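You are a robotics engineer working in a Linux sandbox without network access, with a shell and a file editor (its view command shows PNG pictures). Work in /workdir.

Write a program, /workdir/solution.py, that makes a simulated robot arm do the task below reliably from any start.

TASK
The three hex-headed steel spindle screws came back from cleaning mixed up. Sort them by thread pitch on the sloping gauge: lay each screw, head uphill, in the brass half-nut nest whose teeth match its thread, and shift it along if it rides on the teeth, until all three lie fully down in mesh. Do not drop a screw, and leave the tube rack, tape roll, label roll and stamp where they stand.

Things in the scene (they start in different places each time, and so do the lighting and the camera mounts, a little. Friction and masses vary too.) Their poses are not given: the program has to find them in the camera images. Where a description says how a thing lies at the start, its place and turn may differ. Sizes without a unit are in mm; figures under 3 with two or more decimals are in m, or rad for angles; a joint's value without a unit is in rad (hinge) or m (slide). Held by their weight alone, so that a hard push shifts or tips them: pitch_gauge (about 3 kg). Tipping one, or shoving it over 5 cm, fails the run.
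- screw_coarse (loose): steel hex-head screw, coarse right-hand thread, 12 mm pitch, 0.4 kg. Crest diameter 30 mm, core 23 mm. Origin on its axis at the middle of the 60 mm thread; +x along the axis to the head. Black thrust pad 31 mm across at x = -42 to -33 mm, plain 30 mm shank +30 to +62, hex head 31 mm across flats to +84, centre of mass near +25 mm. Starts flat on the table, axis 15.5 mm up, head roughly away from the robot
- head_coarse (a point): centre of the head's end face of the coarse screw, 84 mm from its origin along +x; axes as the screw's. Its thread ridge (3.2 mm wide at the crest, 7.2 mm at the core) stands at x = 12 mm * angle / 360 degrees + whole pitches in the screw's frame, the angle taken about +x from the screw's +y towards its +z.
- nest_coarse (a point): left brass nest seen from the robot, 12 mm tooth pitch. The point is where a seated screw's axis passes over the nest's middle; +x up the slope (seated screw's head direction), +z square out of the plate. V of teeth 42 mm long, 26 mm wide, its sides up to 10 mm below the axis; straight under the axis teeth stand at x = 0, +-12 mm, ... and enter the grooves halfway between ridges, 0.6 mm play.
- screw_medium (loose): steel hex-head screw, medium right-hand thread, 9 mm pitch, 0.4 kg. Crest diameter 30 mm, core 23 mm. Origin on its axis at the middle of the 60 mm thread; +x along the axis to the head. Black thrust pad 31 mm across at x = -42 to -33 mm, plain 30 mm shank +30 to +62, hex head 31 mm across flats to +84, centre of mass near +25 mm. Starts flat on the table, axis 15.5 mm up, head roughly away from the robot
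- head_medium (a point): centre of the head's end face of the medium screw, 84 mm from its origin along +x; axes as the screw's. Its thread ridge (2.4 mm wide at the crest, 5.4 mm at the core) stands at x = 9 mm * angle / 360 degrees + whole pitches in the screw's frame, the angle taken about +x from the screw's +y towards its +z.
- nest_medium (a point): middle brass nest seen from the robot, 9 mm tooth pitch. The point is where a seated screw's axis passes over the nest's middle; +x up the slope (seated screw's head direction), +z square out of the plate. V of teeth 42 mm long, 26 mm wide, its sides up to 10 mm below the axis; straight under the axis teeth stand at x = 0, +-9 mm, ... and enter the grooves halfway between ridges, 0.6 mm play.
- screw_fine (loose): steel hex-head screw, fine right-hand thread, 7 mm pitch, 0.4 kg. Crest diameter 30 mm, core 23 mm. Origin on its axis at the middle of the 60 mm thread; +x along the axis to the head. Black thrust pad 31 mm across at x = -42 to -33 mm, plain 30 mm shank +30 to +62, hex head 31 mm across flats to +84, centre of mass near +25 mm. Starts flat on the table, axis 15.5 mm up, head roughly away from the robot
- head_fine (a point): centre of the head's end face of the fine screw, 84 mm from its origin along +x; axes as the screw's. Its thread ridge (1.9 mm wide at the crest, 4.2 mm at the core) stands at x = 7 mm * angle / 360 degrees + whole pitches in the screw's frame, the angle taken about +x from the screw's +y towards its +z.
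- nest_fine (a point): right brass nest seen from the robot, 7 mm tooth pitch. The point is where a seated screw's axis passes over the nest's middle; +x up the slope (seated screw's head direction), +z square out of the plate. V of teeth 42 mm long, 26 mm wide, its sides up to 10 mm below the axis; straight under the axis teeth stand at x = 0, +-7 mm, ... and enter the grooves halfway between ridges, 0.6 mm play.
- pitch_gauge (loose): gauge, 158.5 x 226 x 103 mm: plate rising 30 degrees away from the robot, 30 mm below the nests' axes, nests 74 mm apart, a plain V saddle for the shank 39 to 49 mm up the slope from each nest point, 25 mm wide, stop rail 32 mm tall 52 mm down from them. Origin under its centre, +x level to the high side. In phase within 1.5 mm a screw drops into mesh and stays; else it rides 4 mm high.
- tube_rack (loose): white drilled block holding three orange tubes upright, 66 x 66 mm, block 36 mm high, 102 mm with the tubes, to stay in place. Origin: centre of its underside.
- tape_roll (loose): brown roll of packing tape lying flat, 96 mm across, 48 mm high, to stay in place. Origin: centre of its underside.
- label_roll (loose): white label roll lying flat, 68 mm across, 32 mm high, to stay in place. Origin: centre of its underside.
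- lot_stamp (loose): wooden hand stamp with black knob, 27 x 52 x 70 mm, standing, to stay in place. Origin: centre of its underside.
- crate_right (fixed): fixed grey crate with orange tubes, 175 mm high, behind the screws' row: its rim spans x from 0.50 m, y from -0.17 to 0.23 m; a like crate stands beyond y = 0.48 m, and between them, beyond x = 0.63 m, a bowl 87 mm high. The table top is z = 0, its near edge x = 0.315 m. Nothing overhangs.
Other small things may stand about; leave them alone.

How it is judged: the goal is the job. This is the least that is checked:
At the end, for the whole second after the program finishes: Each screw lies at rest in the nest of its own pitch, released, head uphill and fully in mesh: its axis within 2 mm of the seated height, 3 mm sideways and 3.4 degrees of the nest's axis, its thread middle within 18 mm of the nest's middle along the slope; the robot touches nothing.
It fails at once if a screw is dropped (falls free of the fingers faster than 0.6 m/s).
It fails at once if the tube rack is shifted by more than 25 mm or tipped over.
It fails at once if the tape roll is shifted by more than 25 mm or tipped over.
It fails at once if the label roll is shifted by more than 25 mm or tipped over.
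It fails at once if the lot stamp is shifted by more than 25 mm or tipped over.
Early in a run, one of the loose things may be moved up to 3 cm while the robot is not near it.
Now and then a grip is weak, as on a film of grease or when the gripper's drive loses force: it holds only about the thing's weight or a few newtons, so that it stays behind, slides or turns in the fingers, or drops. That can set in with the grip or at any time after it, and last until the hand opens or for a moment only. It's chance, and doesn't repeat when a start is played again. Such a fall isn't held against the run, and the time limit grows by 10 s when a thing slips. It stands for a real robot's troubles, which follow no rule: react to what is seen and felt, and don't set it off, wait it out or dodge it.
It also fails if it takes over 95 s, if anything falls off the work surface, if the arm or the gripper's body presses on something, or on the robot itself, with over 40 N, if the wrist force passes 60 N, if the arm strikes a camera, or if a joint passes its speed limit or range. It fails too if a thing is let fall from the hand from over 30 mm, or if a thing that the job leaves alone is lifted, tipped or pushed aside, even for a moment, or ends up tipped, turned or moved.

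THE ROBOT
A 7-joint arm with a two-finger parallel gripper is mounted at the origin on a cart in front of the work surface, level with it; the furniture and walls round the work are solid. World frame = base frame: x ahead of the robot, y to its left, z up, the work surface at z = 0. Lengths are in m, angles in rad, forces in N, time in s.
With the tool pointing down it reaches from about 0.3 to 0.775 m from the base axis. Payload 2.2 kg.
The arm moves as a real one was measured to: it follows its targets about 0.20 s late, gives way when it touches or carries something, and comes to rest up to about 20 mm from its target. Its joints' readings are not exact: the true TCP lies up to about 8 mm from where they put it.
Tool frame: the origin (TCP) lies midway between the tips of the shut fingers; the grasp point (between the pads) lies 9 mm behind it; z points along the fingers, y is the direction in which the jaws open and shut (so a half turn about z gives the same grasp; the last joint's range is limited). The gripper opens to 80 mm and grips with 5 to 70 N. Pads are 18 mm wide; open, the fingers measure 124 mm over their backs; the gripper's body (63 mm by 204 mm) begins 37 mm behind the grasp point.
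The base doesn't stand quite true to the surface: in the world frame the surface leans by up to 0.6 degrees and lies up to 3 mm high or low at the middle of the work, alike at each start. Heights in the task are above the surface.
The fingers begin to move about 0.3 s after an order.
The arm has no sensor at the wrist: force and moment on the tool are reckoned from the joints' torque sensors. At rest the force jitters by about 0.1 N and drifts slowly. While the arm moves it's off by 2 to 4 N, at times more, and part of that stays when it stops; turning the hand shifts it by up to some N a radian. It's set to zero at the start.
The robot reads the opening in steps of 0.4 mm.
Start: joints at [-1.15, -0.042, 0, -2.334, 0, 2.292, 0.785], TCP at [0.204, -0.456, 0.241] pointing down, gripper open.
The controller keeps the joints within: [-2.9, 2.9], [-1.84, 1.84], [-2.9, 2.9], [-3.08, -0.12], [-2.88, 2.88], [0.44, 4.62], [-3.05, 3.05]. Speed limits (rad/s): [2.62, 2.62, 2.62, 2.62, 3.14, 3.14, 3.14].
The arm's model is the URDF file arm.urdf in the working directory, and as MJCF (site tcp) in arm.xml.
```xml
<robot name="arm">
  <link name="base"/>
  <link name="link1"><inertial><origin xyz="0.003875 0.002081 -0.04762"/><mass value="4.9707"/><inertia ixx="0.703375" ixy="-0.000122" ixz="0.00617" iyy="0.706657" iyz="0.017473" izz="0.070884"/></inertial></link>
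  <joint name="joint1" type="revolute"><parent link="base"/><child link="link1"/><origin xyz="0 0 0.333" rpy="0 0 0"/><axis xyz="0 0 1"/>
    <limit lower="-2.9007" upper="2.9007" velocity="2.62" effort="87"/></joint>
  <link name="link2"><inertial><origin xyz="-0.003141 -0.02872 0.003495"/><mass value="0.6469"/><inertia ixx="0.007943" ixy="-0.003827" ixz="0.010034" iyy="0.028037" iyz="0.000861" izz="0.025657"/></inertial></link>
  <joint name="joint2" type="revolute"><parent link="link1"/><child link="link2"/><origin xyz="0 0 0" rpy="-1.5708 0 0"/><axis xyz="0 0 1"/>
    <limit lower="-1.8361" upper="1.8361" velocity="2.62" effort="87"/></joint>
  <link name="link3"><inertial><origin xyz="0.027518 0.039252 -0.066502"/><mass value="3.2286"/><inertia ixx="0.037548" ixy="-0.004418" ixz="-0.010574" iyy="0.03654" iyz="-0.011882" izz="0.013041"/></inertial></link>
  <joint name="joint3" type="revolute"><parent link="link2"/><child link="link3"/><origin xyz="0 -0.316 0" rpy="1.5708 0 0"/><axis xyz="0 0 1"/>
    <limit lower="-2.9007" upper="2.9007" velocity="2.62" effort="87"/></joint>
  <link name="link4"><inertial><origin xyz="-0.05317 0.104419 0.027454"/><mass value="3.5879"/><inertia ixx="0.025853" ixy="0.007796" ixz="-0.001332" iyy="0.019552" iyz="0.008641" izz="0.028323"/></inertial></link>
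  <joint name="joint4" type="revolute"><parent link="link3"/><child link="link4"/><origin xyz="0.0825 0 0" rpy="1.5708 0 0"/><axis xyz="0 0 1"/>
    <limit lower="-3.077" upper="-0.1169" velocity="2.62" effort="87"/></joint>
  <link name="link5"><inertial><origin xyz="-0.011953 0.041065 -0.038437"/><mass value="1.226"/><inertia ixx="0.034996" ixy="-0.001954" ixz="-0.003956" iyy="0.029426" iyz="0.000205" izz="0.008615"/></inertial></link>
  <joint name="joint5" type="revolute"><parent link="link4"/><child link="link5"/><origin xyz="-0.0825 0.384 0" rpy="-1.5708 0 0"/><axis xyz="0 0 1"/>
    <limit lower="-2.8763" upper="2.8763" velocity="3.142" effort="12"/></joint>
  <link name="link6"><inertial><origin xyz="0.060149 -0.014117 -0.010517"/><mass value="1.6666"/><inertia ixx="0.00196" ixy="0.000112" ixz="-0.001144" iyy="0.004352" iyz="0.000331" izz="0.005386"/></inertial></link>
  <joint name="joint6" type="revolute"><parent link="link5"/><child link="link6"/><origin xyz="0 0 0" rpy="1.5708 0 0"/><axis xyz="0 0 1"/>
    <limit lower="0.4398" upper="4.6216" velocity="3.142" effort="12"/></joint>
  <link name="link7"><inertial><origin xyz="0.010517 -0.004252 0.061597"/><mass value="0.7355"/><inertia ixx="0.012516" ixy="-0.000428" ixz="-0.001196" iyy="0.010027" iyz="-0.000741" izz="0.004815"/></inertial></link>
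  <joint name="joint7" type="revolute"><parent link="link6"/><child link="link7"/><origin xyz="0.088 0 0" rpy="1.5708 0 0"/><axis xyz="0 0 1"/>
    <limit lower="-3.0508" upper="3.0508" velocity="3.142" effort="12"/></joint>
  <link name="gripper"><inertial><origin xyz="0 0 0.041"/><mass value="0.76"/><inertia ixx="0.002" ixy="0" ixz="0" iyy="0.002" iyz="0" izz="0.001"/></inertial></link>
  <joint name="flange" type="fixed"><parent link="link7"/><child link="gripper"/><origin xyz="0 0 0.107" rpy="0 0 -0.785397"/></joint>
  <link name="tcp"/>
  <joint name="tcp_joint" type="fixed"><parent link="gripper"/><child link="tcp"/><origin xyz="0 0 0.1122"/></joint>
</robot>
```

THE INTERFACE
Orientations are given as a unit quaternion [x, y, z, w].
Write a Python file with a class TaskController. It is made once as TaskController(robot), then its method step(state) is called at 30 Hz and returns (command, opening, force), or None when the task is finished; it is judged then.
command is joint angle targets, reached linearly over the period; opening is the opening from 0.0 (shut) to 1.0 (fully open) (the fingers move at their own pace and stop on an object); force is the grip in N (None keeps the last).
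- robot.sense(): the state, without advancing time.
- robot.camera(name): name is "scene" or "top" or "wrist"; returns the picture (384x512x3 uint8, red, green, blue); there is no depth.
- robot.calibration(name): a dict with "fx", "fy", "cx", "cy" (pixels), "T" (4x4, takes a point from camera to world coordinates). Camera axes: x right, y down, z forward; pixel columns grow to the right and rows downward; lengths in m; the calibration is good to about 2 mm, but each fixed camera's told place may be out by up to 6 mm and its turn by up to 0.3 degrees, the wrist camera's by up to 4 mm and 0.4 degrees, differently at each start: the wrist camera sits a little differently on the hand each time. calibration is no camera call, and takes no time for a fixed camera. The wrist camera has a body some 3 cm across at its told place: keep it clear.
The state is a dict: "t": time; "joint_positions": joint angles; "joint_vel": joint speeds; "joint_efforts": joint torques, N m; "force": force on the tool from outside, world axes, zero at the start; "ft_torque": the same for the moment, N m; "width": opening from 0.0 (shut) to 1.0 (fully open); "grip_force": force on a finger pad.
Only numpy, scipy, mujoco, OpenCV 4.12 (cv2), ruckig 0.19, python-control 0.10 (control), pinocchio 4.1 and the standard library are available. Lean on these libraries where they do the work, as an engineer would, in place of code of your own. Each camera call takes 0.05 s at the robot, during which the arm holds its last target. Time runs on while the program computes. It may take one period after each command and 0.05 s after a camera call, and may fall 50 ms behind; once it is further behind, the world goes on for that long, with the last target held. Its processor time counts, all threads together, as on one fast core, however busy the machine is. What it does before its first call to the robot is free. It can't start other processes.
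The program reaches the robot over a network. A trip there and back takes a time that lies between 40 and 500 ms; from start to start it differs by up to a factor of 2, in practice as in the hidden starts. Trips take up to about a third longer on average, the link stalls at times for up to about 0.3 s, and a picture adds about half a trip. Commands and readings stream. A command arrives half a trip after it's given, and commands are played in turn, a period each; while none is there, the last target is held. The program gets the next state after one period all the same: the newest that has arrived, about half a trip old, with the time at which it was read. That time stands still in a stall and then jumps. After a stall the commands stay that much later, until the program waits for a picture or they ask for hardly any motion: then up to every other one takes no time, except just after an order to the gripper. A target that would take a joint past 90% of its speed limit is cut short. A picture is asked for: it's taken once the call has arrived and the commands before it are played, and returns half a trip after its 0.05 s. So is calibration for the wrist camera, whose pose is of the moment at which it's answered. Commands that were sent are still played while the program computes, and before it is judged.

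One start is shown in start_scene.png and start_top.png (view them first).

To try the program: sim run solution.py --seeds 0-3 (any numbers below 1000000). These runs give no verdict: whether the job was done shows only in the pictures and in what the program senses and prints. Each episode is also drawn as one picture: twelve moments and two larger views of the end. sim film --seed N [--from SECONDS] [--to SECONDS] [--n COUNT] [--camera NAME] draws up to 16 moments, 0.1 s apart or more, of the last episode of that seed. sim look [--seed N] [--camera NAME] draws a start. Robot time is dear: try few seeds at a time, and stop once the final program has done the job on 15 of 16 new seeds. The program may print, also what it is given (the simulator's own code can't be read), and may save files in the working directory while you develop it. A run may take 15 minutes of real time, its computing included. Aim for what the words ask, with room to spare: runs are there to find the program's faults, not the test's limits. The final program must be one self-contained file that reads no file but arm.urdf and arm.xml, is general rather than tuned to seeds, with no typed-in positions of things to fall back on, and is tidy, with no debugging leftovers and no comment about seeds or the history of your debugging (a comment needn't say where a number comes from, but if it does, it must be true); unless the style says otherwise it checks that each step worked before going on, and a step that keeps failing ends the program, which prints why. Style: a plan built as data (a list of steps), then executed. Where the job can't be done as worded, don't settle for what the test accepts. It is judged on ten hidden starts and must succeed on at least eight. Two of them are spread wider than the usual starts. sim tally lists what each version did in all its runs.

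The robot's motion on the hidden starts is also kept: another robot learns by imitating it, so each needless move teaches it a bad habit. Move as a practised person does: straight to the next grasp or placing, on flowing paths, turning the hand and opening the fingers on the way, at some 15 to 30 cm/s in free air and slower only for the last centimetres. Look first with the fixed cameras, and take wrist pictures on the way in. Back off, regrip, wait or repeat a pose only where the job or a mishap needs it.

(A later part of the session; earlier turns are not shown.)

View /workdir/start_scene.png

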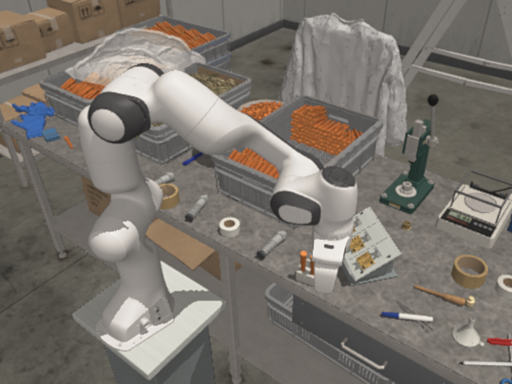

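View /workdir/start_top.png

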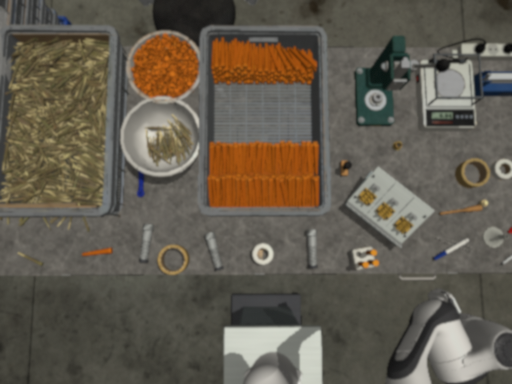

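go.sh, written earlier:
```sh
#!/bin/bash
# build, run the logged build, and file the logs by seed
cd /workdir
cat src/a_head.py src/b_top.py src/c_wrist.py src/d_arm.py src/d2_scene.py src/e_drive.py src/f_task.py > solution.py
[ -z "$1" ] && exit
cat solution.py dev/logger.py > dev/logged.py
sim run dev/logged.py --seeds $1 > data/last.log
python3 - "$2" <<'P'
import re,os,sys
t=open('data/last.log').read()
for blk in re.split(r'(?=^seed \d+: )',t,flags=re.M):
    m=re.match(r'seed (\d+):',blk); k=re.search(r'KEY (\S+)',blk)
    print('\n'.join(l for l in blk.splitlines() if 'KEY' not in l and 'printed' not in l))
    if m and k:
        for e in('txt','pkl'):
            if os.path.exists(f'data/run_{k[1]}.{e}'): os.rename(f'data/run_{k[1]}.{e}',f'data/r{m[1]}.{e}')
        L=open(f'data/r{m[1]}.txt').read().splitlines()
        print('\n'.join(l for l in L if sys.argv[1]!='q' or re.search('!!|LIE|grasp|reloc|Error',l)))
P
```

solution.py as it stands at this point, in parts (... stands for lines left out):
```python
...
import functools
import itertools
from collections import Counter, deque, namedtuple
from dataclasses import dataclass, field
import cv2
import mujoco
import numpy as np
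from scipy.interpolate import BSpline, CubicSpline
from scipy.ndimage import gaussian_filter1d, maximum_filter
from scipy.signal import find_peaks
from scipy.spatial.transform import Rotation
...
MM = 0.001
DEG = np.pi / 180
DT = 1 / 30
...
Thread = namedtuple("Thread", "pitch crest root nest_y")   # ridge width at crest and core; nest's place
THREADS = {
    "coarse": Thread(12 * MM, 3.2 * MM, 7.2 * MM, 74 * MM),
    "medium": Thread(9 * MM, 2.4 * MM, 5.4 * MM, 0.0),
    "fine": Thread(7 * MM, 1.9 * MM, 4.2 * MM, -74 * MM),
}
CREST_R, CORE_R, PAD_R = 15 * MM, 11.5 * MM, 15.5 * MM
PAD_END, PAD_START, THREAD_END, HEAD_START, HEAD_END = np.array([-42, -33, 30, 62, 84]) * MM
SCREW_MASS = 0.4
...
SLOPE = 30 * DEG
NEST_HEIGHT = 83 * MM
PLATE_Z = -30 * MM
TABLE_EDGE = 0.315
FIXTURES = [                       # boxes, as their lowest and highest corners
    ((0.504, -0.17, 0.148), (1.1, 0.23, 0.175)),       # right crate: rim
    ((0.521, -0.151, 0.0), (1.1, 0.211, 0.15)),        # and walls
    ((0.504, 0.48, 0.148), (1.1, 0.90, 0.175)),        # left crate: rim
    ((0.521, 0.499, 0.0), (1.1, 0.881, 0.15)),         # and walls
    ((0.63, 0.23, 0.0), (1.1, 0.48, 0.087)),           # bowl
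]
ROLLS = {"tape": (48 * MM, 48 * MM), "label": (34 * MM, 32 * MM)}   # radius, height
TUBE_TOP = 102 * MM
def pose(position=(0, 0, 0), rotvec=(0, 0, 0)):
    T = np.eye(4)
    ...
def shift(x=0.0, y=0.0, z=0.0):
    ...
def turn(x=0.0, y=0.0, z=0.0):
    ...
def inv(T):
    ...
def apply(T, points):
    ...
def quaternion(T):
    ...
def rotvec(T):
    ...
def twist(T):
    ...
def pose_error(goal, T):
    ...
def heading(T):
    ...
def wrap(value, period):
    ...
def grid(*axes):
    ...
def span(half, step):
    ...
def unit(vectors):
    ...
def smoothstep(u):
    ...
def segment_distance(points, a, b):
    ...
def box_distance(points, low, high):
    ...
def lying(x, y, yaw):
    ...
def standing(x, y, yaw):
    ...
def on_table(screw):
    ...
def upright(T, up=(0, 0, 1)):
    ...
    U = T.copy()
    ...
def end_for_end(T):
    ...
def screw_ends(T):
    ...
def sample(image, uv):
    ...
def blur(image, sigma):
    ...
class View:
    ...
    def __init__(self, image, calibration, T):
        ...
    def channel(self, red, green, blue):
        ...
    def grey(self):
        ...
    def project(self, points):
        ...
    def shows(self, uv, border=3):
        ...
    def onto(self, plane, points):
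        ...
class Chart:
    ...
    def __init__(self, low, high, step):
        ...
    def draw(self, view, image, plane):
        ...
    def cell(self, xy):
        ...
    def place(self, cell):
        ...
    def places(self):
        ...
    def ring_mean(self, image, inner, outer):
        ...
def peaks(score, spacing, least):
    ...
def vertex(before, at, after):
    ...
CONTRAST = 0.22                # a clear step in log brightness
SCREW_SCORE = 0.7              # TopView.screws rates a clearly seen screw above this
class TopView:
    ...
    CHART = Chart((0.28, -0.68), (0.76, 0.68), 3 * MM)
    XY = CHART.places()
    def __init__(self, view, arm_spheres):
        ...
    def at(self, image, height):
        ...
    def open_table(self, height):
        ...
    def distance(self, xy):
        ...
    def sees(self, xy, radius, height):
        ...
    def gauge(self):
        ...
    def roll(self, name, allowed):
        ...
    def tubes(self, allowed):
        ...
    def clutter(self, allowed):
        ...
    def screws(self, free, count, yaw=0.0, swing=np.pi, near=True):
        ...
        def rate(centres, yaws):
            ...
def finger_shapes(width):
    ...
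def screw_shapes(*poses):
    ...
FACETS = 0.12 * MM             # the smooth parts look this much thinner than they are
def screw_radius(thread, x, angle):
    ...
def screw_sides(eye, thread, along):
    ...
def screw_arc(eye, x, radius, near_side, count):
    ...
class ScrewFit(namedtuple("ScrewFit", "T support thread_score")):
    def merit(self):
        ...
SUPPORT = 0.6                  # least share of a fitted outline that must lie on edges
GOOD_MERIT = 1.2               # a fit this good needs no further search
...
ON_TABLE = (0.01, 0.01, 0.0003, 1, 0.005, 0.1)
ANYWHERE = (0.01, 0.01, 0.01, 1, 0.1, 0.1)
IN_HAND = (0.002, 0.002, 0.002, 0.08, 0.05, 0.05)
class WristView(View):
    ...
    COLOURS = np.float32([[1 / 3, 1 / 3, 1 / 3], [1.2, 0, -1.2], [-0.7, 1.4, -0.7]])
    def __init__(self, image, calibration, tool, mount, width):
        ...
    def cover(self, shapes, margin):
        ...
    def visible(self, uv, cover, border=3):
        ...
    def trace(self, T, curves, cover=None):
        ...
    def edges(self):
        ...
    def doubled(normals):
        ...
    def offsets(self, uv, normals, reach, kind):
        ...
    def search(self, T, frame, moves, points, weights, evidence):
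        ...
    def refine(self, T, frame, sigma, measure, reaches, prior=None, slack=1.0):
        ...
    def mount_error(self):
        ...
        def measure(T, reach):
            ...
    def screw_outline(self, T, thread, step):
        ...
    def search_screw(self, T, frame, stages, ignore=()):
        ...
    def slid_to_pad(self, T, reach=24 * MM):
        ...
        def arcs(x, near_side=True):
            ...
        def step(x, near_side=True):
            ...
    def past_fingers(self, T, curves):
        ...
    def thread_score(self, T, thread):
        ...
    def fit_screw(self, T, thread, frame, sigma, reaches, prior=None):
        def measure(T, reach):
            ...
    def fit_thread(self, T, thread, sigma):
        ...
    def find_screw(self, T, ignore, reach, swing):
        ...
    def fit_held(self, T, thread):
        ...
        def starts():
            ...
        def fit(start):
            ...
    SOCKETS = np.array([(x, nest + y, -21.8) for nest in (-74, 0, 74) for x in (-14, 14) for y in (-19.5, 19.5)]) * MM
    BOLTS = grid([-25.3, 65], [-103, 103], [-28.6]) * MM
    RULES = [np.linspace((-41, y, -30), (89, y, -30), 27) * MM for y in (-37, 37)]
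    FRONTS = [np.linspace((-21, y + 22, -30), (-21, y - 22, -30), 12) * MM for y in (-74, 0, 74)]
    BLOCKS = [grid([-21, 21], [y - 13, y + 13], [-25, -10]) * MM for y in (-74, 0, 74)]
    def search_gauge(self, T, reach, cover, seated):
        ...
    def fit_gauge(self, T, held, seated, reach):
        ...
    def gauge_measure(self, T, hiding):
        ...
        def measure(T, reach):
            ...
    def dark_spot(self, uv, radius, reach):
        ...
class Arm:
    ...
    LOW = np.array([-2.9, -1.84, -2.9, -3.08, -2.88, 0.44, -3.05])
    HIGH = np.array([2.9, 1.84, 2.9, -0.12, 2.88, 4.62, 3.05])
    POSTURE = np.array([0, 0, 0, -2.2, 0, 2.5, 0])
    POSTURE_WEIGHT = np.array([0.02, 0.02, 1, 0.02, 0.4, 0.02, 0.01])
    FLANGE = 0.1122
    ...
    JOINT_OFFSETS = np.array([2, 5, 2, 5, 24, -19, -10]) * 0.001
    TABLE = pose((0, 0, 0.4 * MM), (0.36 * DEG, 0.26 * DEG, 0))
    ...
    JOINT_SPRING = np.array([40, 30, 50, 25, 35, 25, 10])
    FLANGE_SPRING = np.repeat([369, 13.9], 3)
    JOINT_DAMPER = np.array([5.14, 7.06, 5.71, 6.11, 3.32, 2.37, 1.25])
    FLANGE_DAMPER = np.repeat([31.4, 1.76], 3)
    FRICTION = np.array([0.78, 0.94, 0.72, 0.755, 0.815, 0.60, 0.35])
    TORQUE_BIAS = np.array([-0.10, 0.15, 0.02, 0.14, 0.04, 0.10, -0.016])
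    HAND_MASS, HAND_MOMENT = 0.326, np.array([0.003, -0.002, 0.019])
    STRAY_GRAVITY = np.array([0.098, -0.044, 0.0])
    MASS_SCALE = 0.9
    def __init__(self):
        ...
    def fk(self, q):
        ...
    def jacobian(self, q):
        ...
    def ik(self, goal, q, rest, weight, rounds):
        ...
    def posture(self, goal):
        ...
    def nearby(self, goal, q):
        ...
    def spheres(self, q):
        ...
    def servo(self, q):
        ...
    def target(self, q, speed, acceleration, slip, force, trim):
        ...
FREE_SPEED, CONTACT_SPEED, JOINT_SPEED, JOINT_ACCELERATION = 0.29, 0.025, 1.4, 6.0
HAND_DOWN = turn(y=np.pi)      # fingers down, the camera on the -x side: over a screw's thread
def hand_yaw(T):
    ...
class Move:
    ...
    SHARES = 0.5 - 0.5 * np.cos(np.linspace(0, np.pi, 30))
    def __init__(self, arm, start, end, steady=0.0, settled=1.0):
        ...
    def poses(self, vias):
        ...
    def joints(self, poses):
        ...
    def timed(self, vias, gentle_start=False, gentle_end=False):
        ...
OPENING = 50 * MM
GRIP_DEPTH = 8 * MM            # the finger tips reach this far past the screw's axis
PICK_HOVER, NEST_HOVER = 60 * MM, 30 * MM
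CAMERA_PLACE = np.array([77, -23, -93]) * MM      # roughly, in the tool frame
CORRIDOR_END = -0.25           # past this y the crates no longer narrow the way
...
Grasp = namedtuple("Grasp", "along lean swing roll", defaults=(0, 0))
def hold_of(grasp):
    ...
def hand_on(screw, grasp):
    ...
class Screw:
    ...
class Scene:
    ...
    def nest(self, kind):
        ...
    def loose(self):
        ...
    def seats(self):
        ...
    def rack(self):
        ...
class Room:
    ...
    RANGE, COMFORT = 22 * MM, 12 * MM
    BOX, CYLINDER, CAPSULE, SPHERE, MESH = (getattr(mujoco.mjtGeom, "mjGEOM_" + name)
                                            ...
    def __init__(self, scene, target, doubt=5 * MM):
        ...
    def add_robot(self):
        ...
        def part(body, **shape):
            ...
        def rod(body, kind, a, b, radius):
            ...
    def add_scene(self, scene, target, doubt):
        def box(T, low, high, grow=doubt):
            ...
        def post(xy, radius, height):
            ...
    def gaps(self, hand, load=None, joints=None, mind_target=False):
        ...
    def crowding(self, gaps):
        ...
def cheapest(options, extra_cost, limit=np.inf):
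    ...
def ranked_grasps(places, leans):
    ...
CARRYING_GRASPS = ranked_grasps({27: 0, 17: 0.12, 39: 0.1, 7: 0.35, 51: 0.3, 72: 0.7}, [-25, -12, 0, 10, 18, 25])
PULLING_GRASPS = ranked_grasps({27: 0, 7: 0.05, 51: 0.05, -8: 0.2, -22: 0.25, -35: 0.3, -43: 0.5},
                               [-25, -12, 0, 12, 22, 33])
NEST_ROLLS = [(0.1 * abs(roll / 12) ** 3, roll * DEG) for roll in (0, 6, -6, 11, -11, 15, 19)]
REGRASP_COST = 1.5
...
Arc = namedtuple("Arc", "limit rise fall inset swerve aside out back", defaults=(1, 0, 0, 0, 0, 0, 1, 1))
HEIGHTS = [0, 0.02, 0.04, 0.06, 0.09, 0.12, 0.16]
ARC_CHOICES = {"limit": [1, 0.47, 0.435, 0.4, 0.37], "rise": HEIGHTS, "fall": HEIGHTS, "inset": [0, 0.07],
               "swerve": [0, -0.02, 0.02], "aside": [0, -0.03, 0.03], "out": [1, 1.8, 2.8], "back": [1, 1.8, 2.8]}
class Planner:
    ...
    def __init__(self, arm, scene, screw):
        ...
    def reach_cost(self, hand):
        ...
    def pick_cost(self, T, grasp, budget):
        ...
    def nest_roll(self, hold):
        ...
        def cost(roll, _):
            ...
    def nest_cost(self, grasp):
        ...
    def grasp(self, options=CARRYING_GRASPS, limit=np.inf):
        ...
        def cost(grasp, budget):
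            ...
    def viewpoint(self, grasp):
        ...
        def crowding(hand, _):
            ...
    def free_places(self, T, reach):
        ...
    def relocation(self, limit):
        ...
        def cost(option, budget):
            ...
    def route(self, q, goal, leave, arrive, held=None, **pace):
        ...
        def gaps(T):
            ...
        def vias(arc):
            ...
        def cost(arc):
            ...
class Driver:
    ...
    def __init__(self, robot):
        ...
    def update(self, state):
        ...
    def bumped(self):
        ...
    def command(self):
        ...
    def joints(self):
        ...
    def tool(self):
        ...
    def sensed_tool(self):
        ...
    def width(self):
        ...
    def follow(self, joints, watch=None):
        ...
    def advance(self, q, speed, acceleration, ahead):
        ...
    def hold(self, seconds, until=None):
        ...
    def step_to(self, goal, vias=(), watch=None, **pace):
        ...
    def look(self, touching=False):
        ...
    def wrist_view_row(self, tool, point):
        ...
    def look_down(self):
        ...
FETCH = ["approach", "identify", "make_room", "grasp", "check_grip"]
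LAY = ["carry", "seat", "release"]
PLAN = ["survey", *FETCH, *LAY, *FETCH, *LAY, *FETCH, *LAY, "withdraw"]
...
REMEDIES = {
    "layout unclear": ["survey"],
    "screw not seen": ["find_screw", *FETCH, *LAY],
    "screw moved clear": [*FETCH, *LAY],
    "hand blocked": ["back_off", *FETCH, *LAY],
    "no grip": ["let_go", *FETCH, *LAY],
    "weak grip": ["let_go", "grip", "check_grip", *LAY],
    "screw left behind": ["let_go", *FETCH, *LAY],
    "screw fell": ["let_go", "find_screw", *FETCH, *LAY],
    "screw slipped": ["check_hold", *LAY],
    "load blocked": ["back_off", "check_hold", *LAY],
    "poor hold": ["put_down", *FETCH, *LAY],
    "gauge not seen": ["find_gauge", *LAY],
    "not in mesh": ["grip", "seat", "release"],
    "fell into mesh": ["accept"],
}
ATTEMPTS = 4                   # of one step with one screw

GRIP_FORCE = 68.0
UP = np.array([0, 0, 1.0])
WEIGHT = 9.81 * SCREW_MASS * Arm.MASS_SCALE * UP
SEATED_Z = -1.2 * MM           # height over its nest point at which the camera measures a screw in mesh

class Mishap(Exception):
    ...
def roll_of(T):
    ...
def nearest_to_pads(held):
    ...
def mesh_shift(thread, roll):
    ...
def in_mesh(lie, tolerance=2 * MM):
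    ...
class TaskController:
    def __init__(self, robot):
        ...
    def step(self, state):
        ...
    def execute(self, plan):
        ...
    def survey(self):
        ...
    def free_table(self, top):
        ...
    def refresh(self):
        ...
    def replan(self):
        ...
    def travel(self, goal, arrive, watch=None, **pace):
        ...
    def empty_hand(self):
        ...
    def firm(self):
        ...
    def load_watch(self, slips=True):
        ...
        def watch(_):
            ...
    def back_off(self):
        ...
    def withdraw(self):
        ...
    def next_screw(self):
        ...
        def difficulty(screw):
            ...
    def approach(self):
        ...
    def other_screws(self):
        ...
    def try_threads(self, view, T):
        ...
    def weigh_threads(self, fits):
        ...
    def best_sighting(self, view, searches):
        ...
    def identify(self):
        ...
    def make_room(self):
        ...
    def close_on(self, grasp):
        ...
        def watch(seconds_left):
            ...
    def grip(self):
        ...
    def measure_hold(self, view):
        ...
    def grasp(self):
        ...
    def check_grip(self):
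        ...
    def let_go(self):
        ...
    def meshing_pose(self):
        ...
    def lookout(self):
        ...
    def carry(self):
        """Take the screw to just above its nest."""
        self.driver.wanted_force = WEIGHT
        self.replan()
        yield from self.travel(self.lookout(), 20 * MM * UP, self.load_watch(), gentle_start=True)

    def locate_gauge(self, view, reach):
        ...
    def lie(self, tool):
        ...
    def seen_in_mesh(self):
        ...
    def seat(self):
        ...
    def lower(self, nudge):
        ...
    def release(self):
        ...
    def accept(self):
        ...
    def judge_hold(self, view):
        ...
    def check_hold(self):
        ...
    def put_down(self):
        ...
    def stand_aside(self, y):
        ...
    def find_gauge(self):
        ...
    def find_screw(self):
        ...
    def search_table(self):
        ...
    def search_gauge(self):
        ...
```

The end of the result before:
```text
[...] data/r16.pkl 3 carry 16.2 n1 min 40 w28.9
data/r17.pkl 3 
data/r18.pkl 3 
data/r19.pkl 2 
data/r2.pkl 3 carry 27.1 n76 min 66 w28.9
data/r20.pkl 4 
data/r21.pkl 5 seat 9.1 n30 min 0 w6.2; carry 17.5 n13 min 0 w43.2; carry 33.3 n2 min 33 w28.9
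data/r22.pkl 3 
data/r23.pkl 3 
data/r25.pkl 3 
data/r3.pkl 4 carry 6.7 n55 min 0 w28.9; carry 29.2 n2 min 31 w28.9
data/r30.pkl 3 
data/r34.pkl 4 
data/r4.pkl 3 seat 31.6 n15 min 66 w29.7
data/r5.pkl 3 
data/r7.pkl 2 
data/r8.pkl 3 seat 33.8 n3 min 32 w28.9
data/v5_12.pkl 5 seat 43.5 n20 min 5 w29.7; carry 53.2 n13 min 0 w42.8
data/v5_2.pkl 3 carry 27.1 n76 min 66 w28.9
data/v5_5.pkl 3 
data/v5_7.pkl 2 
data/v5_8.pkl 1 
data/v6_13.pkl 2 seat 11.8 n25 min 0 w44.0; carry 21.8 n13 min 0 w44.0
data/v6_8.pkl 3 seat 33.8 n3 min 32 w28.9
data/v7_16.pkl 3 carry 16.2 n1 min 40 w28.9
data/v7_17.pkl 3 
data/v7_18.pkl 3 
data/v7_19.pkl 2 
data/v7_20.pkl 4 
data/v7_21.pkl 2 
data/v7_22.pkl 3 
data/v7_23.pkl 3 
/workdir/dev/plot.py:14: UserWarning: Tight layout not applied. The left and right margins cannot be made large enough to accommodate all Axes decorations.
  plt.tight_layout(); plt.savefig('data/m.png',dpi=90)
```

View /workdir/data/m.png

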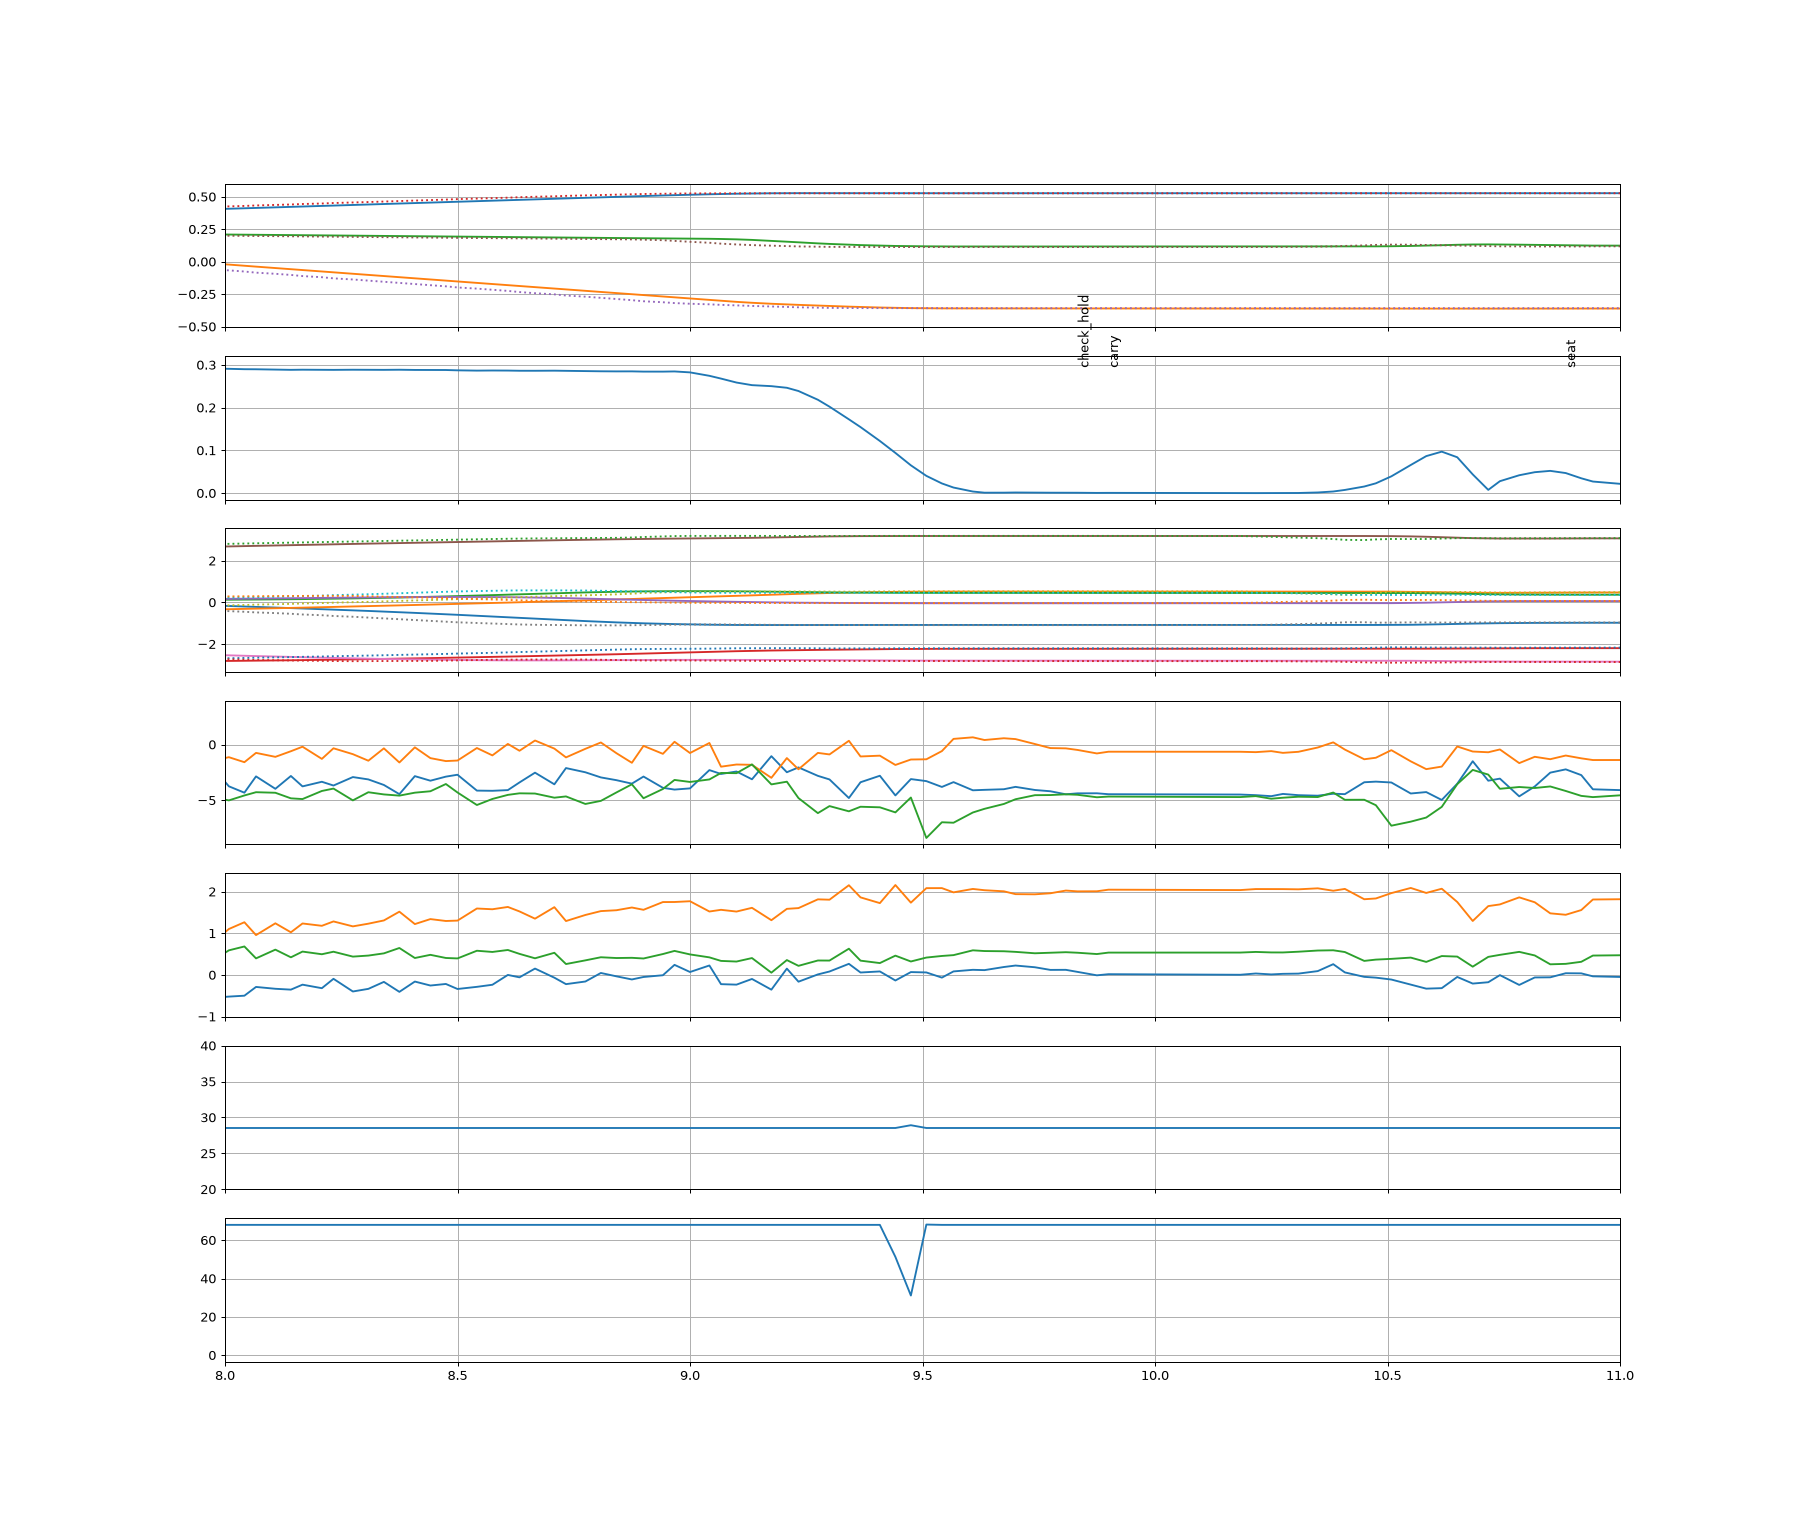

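```bash
cd /workdir && cat > /tmp/e.py <<'EOF'
exec(open('dev/ed.py').read())
e=Ed('f_task.py')
e.rep('''        """Take the screw to just above its nest."""
        self.driver.wanted_force = WEIGHT
        self.replan()
        yield from self.travel(self.lookout(), 20 * MM * UP, self.load_watch(), gentle_start=True)
''','''        """Take the screw to just above its nest, unless it is there already."""
        self.driver.wanted_force = WEIGHT
        self.replan()
        hover = self.lookout()
        distance, angle = np.linalg.norm(pose_error(hover, self.driver.tool()).reshape(2, 3), axis=1)
        if distance > 12 * MM or angle > 8 * DEG:
            arrive = 20 * MM * UP * smoothstep(distance / 0.08)
            yield from self.travel(hover, arrive, self.load_watch(), gentle_start=True)
''')
e.rep('ATTEMPTS = 4 ','ATTEMPTS = 5 ')
e.save()
EOF
python3 /tmp/e.py; dev/go.sh; md5sum solution.py; sim run solution.py --seeds 104-107
```

```text
ca2fb09f48198f1b92ef326993f4bec9  solution.py
seed 104: ran (45.29 s, 2.77 s of it while the program computed)
  peaks (forces smoothed over 0.04 s; joint_speed as a share of its limit): {'wrist_N': 9.88, 'joint_speed': 0.54}
  printed:
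    16.9 s, step check_grip: weak grip
    All three screws lie in mesh.
seed 105: ran (39.78 s, 2.54 s of it while the program computed)
  peaks (forces smoothed over 0.04 s; joint_speed as a share of its limit): {'wrist_N': 6.59, 'joint_speed': 0.51}
  printed:
    28.3 s, step make_room: screw moved clear
    All three screws lie in mesh.
seed 106: ran (35.57 s, 1.53 s of it while the program computed)
  peaks (forces smoothed over 0.04 s; joint_speed as a share of its limit): {'wrist_N': 7.1, 'joint_speed': 0.52}
  printed:
    All three screws lie in mesh.
seed 107: ran (45.62 s, 6.17 s of it while the program computed)
  peaks (forces smoothed over 0.04 s; joint_speed as a share of its limit): {'wrist_N': 5.84, 'joint_speed': 0.45}
  printed:
    15.8 s, step identify: screw not seen
    25.5 s, step identify: screw not seen
    31.9 s, step identify: screw not seen
    38.0 s, step identify: screw not seen
    44.2 s, step identify: screw not seen
    Giving up at step identify: screw not seen.
seed 104 drawn, picture: /workdir/pics/film_92_104.png
seed 105 drawn, picture: /workdir/pics/film_92_105.png
seed 106 drawn, picture: /workdir/pics/film_92_106.png
seed 107 drawn, picture: /workdir/pics/film_92_107.png
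4 run
```

View /workdir/pics/film_92_107.png

View /workdir/pics/film_92_104.png

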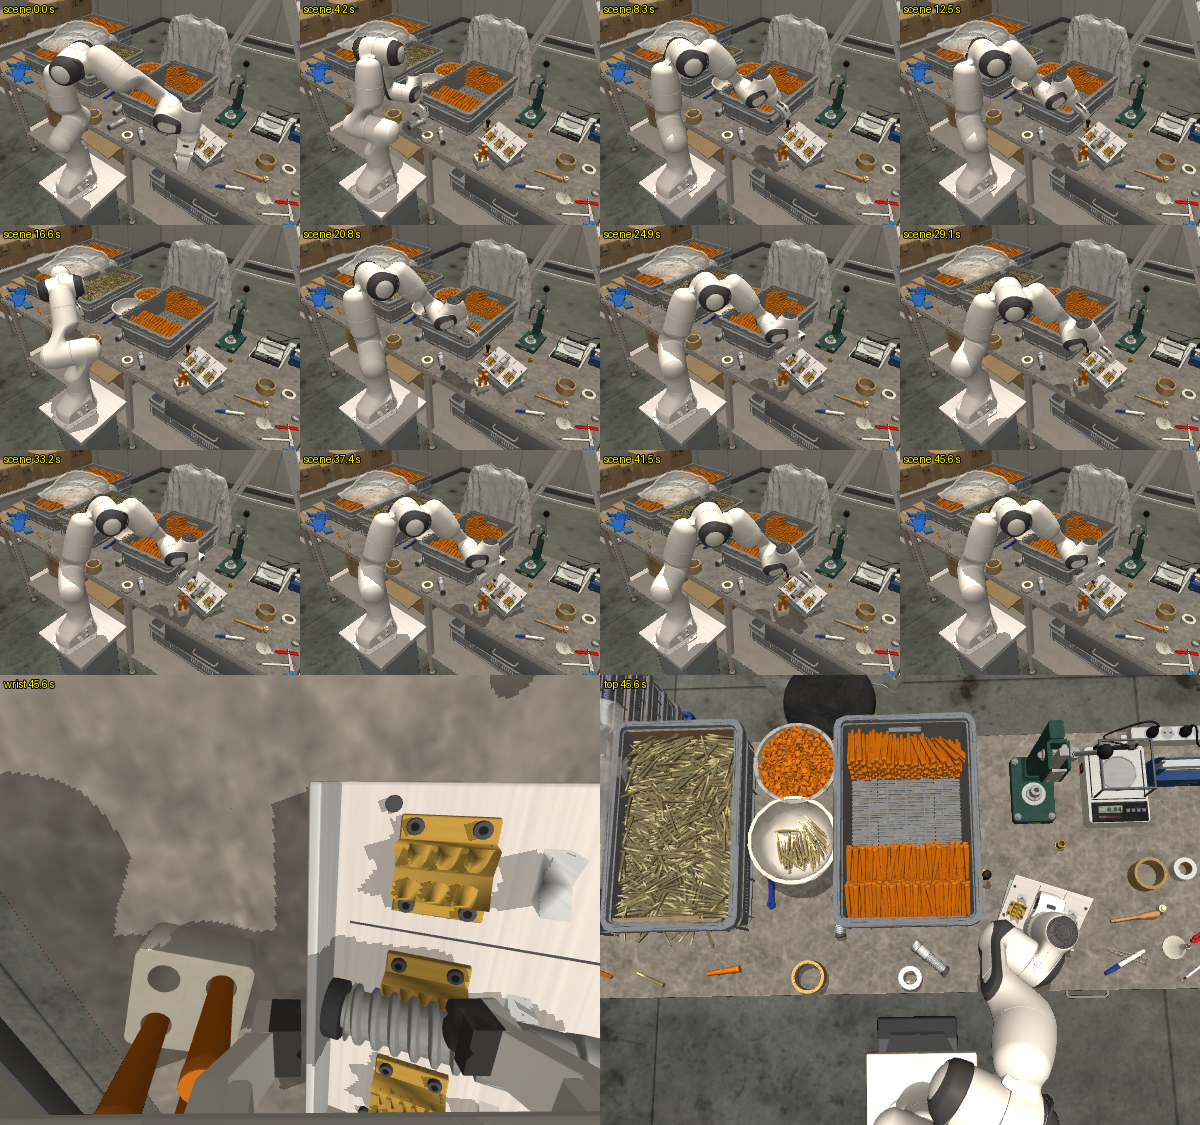

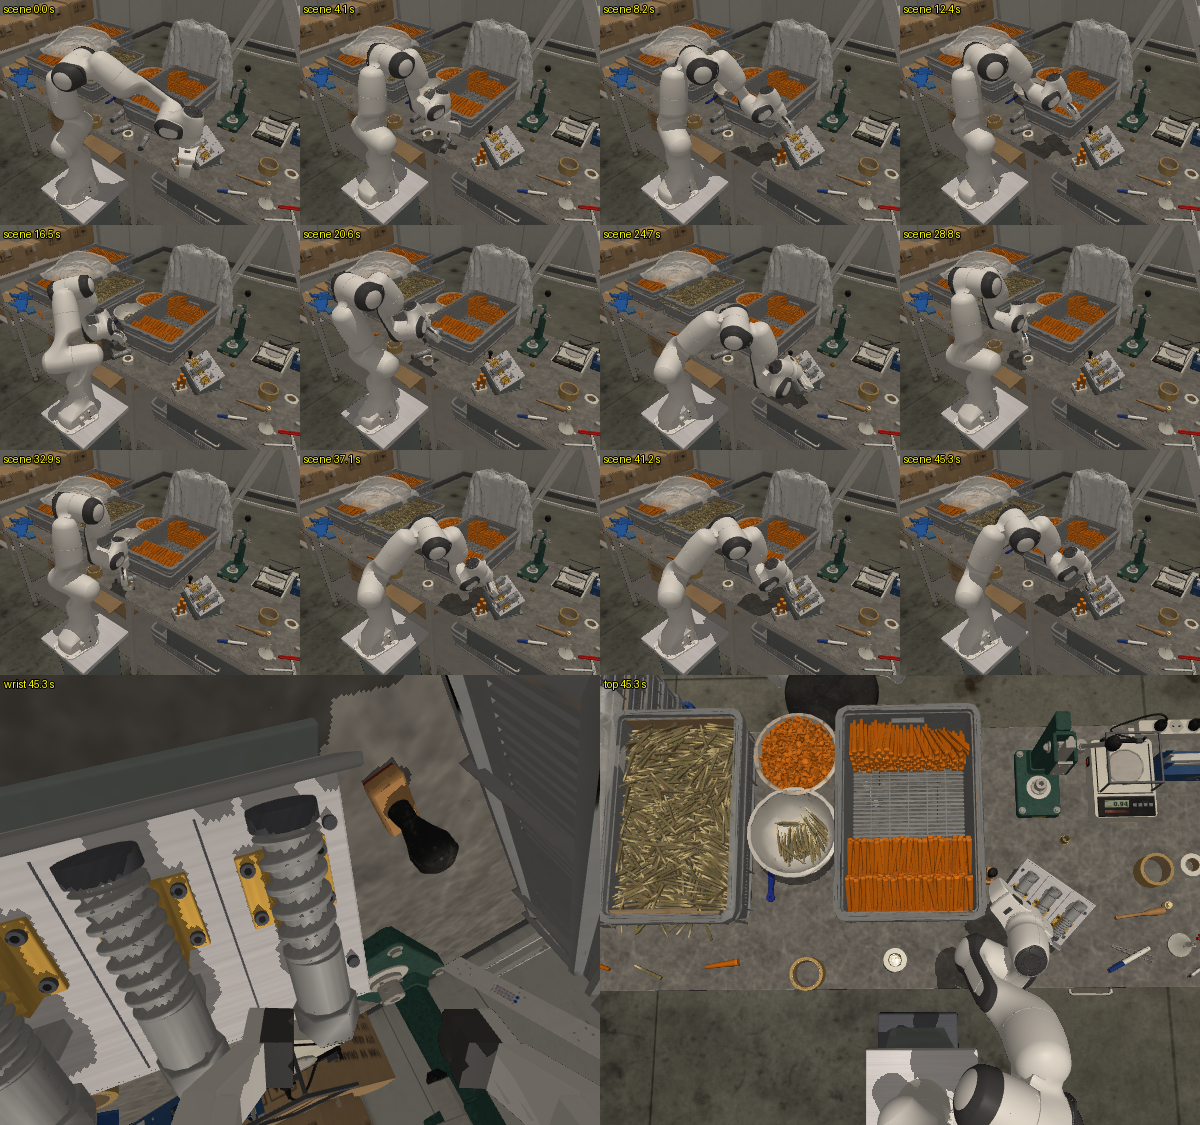

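```bash
cd /workdir && dev/go.sh 104 | grep -v "find d"; cat dev/layouts.py; cat dev/probe0.py | head -30; grep -l "start_" dev/*.py; cat dev/t_top.py
```

```text

seed 104: ran (41.45 s, 3.04 s of it while the program computed)
  peaks (forces smoothed over 0.04 s; joint_speed as a share of its limit): {'wrist_N': 7.25, 'joint_speed': 0.44}
seed 104 drawn, picture: /workdir/pics/film_93_104.png
1 run
  0.0 survey w 79.8 F 0 
  0.2 approach w 79.8 F 0 
  4.3 identify w 50.1 F 0 
     fit_thread 12 sup 0.22 thr 0.15 roll -143 cpu 0.01
     fit_thread 9 sup 0.23 thr 0.16 roll 33 cpu 0.01
     fit_thread 7 sup 0.25 thr 0.17 roll -107 cpu 0.01
     fit_thread 12 sup 0.73 thr 0.25 roll 122 cpu 0.01
     fit_thread 9 sup 0.89 thr 0.60 roll -3 cpu 0.01
     fit_thread 7 sup 0.70 thr 0.28 roll -167 cpu 0.01
     fit_thread 12 sup 0.73 thr 0.25 roll 122 cpu 0.01
     fit_thread 9 sup 0.89 thr 0.60 roll -3 cpu 0.01
     fit_thread 7 sup 0.70 thr 0.28 roll -167 cpu 0.01
     fit_thread 12 sup 0.22 thr 0.15 roll -143 cpu 0.01
     fit_thread 9 sup 0.23 thr 0.16 roll 33 cpu 0.01
     fit_thread 7 sup 0.25 thr 0.17 roll -107 cpu 0.01
  4.5 make_room w 50.1 F 0 
  4.5 grasp w 50.1 F 0 ((27, 0, 0, 0), 'medium', array([391.7, -67.7]))
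  6.1 check_grip w 28.5 F 68 
     fit_held 9 sup 0.92 thr 0.76 d [-0.2  0.3 -0.4 -0.2 -0.5  0.1] cpu 0.02
  6.3 carry w 28.5 F 68 
  8.9 seat w 28.5 F 68 
     fit_held 9 sup 0.92 thr 0.88 d [ 0.1 -0.3 -0.2  0.2 -0.2  0.2] cpu 0.03
     gauge [ 7.4  2.3 -4.  -0.2  0.  -0.1] cpu 0.02
  9.9 release w 28.5 F 68 
     LIE felt medium True [-1.4 -0.2 -1. ] ang [-0.1  0.2] phase err 0.9
     fit_held 9 sup 0.95 thr 0.91 d [ 2.5 -0.   0.8  2.1 -0.1  0. ] cpu 0.02
     gauge [-0.3 -0.1 -0.1 -0.   0.1 -0.1] cpu 0.01
     LIE seen medium True [-2.9 -0.  -1.6] ang [-0.   0.4] phase err -0.5
 10.7 approach w 49.7 F 0 
 14.2 identify w 50.1 F 0 
     fit_thread 12 sup 0.86 thr 0.30 roll -7 cpu 0.01
     fit_thread 7 sup 0.91 thr 0.56 roll -7 cpu 0.01
     fit_thread 12 sup 0.86 thr 0.30 roll -7 cpu 0.01
     fit_thread 7 sup 0.91 thr 0.56 roll -7 cpu 0.01
     fit_thread 12 sup 0.34 thr 0.20 roll 40 cpu 0.01
     fit_thread 7 sup 0.37 thr 0.26 roll -64 cpu 0.01
     fit_thread 12 sup 0.28 thr 0.09 roll -174 cpu 0.01
     fit_thread 7 sup 0.34 thr 0.17 roll -56 cpu 0.01
 14.4 make_room w 50.1 F 0 
 14.4 grasp w 50.1 F 0 ((7, 18, 0, -6), 'fine', array([492.5, 261.8]))
 16.7 check_grip w 28.1 F 68 
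     fit_held 7 sup 0.89 thr 0.78 d [-1.3 -0.3 -1.7 -0.6 -1.4  1.4] cpu 0.03
 16.9 carry w 27.8 F 68 
 21.2 seat w 27.8 F 68 
     fit_thread 7 sup 0.87 thr 0.60 roll 72 cpu 0.01
     fit_held 7 sup 0.87 thr 0.59 d [ 0.   0.1  0.  -0.4  0.4 -0. ] cpu 0.16
     gauge [ 0.1 -0.7 -0.4  0.2 -0.1  0.2] cpu 0.02
     LIE felt fine False [-0.8  0.3  5.5] ang [0.  0.4] phase err 0.6
     fit_held 7 sup 0.86 thr 0.75 d [-0.  -0.1  0.   0.4  0.  -0. ] cpu 0.03
     gauge [-2.9 -0.6  2.1  0.1 -0.   0. ] cpu 0.01
     LIE seen fine False [2.1 0.9 3.4] ang [-0.   0.4] phase err 3.5
     LIE felt fine False [0.3 0.4 1.9] ang [0.  0.4] phase err 1.7
     fit_thread 7 sup 0.80 thr 0.76 roll 71 cpu 0.01
     fit_thread 7 sup 0.52 thr 0.80 roll 119 cpu 0.01
     fit_held 7 sup 0.80 thr 0.76 d [ 0.   0.1 -0.  -0.7 -0.1  0.1] cpu 0.17
     gauge [ 2.9  0.9 -2.6 -0.  -0.   0. ] cpu 0.00
     LIE seen fine False [-2.8 -0.5  4.4] ang [-0.   0.5] phase err -1.4
     LIE felt fine False [-2.1 -0.7  3.7] ang [-0.1  0.3] phase err -0.6
     fit_thread 7 sup 0.80 thr 0.76 roll 73 cpu 0.01
     fit_held 7 sup 0.81 thr 0.76 d [ -0.4   1.9  -1.4 -56.3  -1.1  17.1] cpu 0.16
     gauge [-2.4 -0.5  2.1  0.1  0.   0.1] cpu 0.00
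     LIE seen fine False [ 0.1 -0.3  1.7] ang [-0.3  0.4] phase err 0.5
     LIE felt fine False [ 0.5 -0.7  1.6] ang [-0.  -0.1] phase err 0.8
     fit_thread 7 sup 0.77 thr 0.76 roll 81 cpu 0.01
     fit_held 7 sup 0.78 thr 0.76 d [-0.   0.1  0.  -1.1 -0.   0.2] cpu 0.17
     gauge [ 2.2  0.4 -1.9  0.  -0.   0.1] cpu 0.00
     LIE seen fine False [-1.8 -1.1  3.5] ang [ 0.  -0.1] phase err -1.5
 27.7 release w 27.8 F 72 
     LIE felt fine False [-1.7 -0.2  2.3] ang [-0.   0.2] phase err -1.5
     fit_thread 7 sup 0.71 thr 0.72 roll -79 cpu 0.01
     fit_held 7 sup 0.73 thr 0.71 d [ 0.7 -0.6  0.5 -0.1  0.   0.3] cpu 0.18
     gauge [-3.7 -0.9  2.6  0.1 -0.  -0.1] cpu 0.00
     LIE seen fine True [ 0.9  0.7 -3.7] ang [-0.2  0.1] phase err 1.1
 28.4 approach w 49.7 F 0 
 31.8 identify w 50.1 F 0 
     fit_thread 12 sup 0.93 thr 0.82 roll -3 cpu 0.01
 32.0 make_room w 50.1 F 0 
 32.0 grasp w 50.1 F 0 ((72, 10, 18, 0), 'coarse', array([407.9, 157.1]))
 34.0 check_grip w 35.5 F 68 
     fit_held 12 sup 0.94 thr 0.86 d [-0.1  1.2  0.1 -1.8  0.3 -0.7] cpu 0.02
 34.2 carry w 35.1 F 67 
 37.4 seat w 35.1 F 68 
     fit_held 12 sup 0.89 thr 0.71 d [ 0.4 -0.3 -0.4  2.6 -7.  -0.3] cpu 0.02
     gauge [ 3.8  1.9 -1.5  0.   0.1 -0.1] cpu 0.02
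 38.7 release w 35.1 F 68 
     LIE felt coarse True [-3.7 -0.3 -1.8] ang [-0.  -0.1] phase err -0.8
     fit_held 12 sup 0.97 thr 0.86 d [-0.1 -0.2 -0.9  1.3 -0.2  0.1] cpu 0.02
     gauge [ 0.1 -0.2 -0.4  0.1 -0.1  0.2] cpu 0.00
     LIE seen coarse True [-3.5  0.2 -1.4] ang [-0.4  0.4] phase err -0.5
 39.3 withdraw w 49.7 F 0 
!! All three screws lie in mesh.
import pickle,glob,time,sys
exec(''.join(open(f'src/{n}.py').read() for n in('a_head','b_top','d_arm')))
import matplotlib; matplotlib.use('Agg'); import matplotlib.pyplot as plt
np.set_printoptions(precision=3,suppress=True,linewidth=190)
arm=Arm(); q0=np.array([-1.15,-.042,0,-2.334,0,2.292,.785]); out=[]
fig,ax=plt.subplots(8,2,figsize=(20,24)); 
for f,a in zip(sorted(glob.glob('data/start_*')),ax.ravel()):
    d=pickle.load(open(f,'rb')); im,c=d['top']
    t=TopView(View(im,c,c['T']),arm.spheres(q0)); XY=t.XY
    g=t.gauge(); row=(XY[...,0]<.62)&(XY[...,1]>-.5)&(XY[...,1]<.62)
    row&=box_distance(apply(inv(g),np.dstack([XY,XY[...,0]*0+.06])),(-.07,-.125,-1),(.13,.125,1))>0
    sc=Scene(g,{n:t.roll(n,row) for n in ROLLS},t.tubes(row))
    for p,r in((sc.rolls['tape'],.055),(sc.rolls['label'],.04),(sc.rack()[0],.05)): row&=np.linalg.norm(XY-p,axis=-1)>r
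    L=t.screws(row)
    for s,T in L[:3]:
        if T[0,0]<0: T=T@shift(x=.042)@turn(z=np.pi)
        sc.screws.append(Screw(T))
    sc.screws.sort(key=lambda s:s.T[1,3]); out.append(sc)
    print(f[-7:-4],[round(float(s),2) for s,_ in L],[(*(s.T[:2,3]*1000).round().astype(int).tolist(),round(heading(s.T)/DEG)) for s in sc.screws],sc.rolls['tape'],sc.nest('coarse')[:2,3],round(heading(g)/DEG))
    for x,y,z,r in sc.obstacles(None): a.add_patch(plt.Circle((y,x),r,color=plt.cm.jet(z/.11)))
    for lo,hi in CRATES: a.add_patch(plt.Rectangle((lo[1],lo[0]),hi[1]-lo[1],.5,color='grey'))
    for s in sc.screws:
        p=apply(hand_on(s.T,Grasp(.027,0)),np.array([[-31.5,-102,0],[31.5,-102,0],[31.5,102,0],[-31.5,102,0],[-31.5,-102,0]])*MM); a.plot(p[:,1],p[:,0],'k',lw=.7)
    a.set_xlim(.6,-.5); a.set_ylim(.3,.66); a.set_aspect(1); a.set_title(f[-7:-4])
pickle.dump([(s.gauge,s.rolls,s.tubes,[x.T for x in s.screws]) for s in out],open('data/layouts.pkl','wb'))
plt.tight_layout(); plt.savefig('data/m.png',dpi=80)
import numpy as np, pickle
class TaskController:
    def __init__(s, robot):
        d={'st':robot.sense()}
        for c in ("top","wrist"): d[c]=(robot.camera(c),robot.calibration(c))
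        k='%.5f'%d['top'][1]['T'][0,3]; print(k, robot.sense()['t'])
        pickle.dump(d,open(f'data/s_{k}.pkl','wb'))
    def step(s,st): return None
dev/layouts.py
dev/scenes.py
dev/t_w.py
import sys,time
exec(open('dev/scenes.py').read())
_s=TopView.screws; LAST=[]
def scr(s,a,*k,**w): r=_s(s,a,*k,**w); LAST[:]=[s,r]; return r
TopView.screws=scr; ims=[]
ks=[int(a) for a in sys.argv[1].split(',')] if ',' in sys.argv[1] else range(int(sys.argv[1]),int(sys.argv[2]))
for k in ks:
    t0=time.process_time(); c=scene(k); sc=c.scene; t,L=LAST; v=t.view; im=(np.exp(v.log)-8).round().astype(np.uint8)
    print(k,'%.2f'%(time.process_time()-t0),sc.nest('coarse')[:2,3]*1000,round(heading(sc.gauge)/DEG),list(sc.rolls),sc.tubes is not None,len(sc.clutter),' '.join('%.2f(%d,%d,%d)'%(s,*T[:2,3]*1000,heading(T)/DEG) for s,T in L))
    S=2.4; o=cv2.resize(im,None,fx=S,fy=S,interpolation=cv2.INTER_CUBIC); P=lambda p:((v.project(np.array(p))+.5)*S-.5).round().astype(int)
    cs,_=cv2.findContours(cv2.resize(t.hidden,None,fx=S,fy=S).round().astype(np.uint8),cv2.RETR_LIST,cv2.CHAIN_APPROX_NONE)
    for cc in cs: o[cc[::3,0,1],cc[::3,0,0]]=(0,255,255)
    for y in(-.074,0,.074): cv2.line(o,*P(apply(sc.gauge,np.array([[-.021,y,-.02],[.044,y,-.02]]))),(255,0,0),1)
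    for n,p in sc.rolls.items(): r,h=ROLLS[n]; a=np.linspace(0,6.28,30); cv2.polylines(o,[P(np.c_[p[0]+r*np.cos(a),p[1]+r*np.sin(a),a*0+h])],1,(0,255,0))
    for p in ([] if sc.tubes is None else sc.tubes): cv2.circle(o,P([*p,.102]),2,(0,0,255),-1)
    for p in sc.clutter: cv2.circle(o,P([*p,.01]),1,(255,0,255),-1)
    for s in sc.screws: e=P(screw_ends(s.T)); cv2.line(o,*e,(255,0,0)); cv2.circle(o,e[1],3,(255,0,0))
    o=o[400:670,260:1060].copy(); cv2.putText(o,str(k),(5,260),0,.8,(255,255,0),2); ims.append(o)
n=3 if len(ims)>12 else 2; ims+=[ims[0]*0]*(-len(ims)%n)
cv2.imwrite('data/m.png',np.vstack([np.hstack(ims[i:i+n]) for i in range(0,len(ims),n)])[...,::-1])
```

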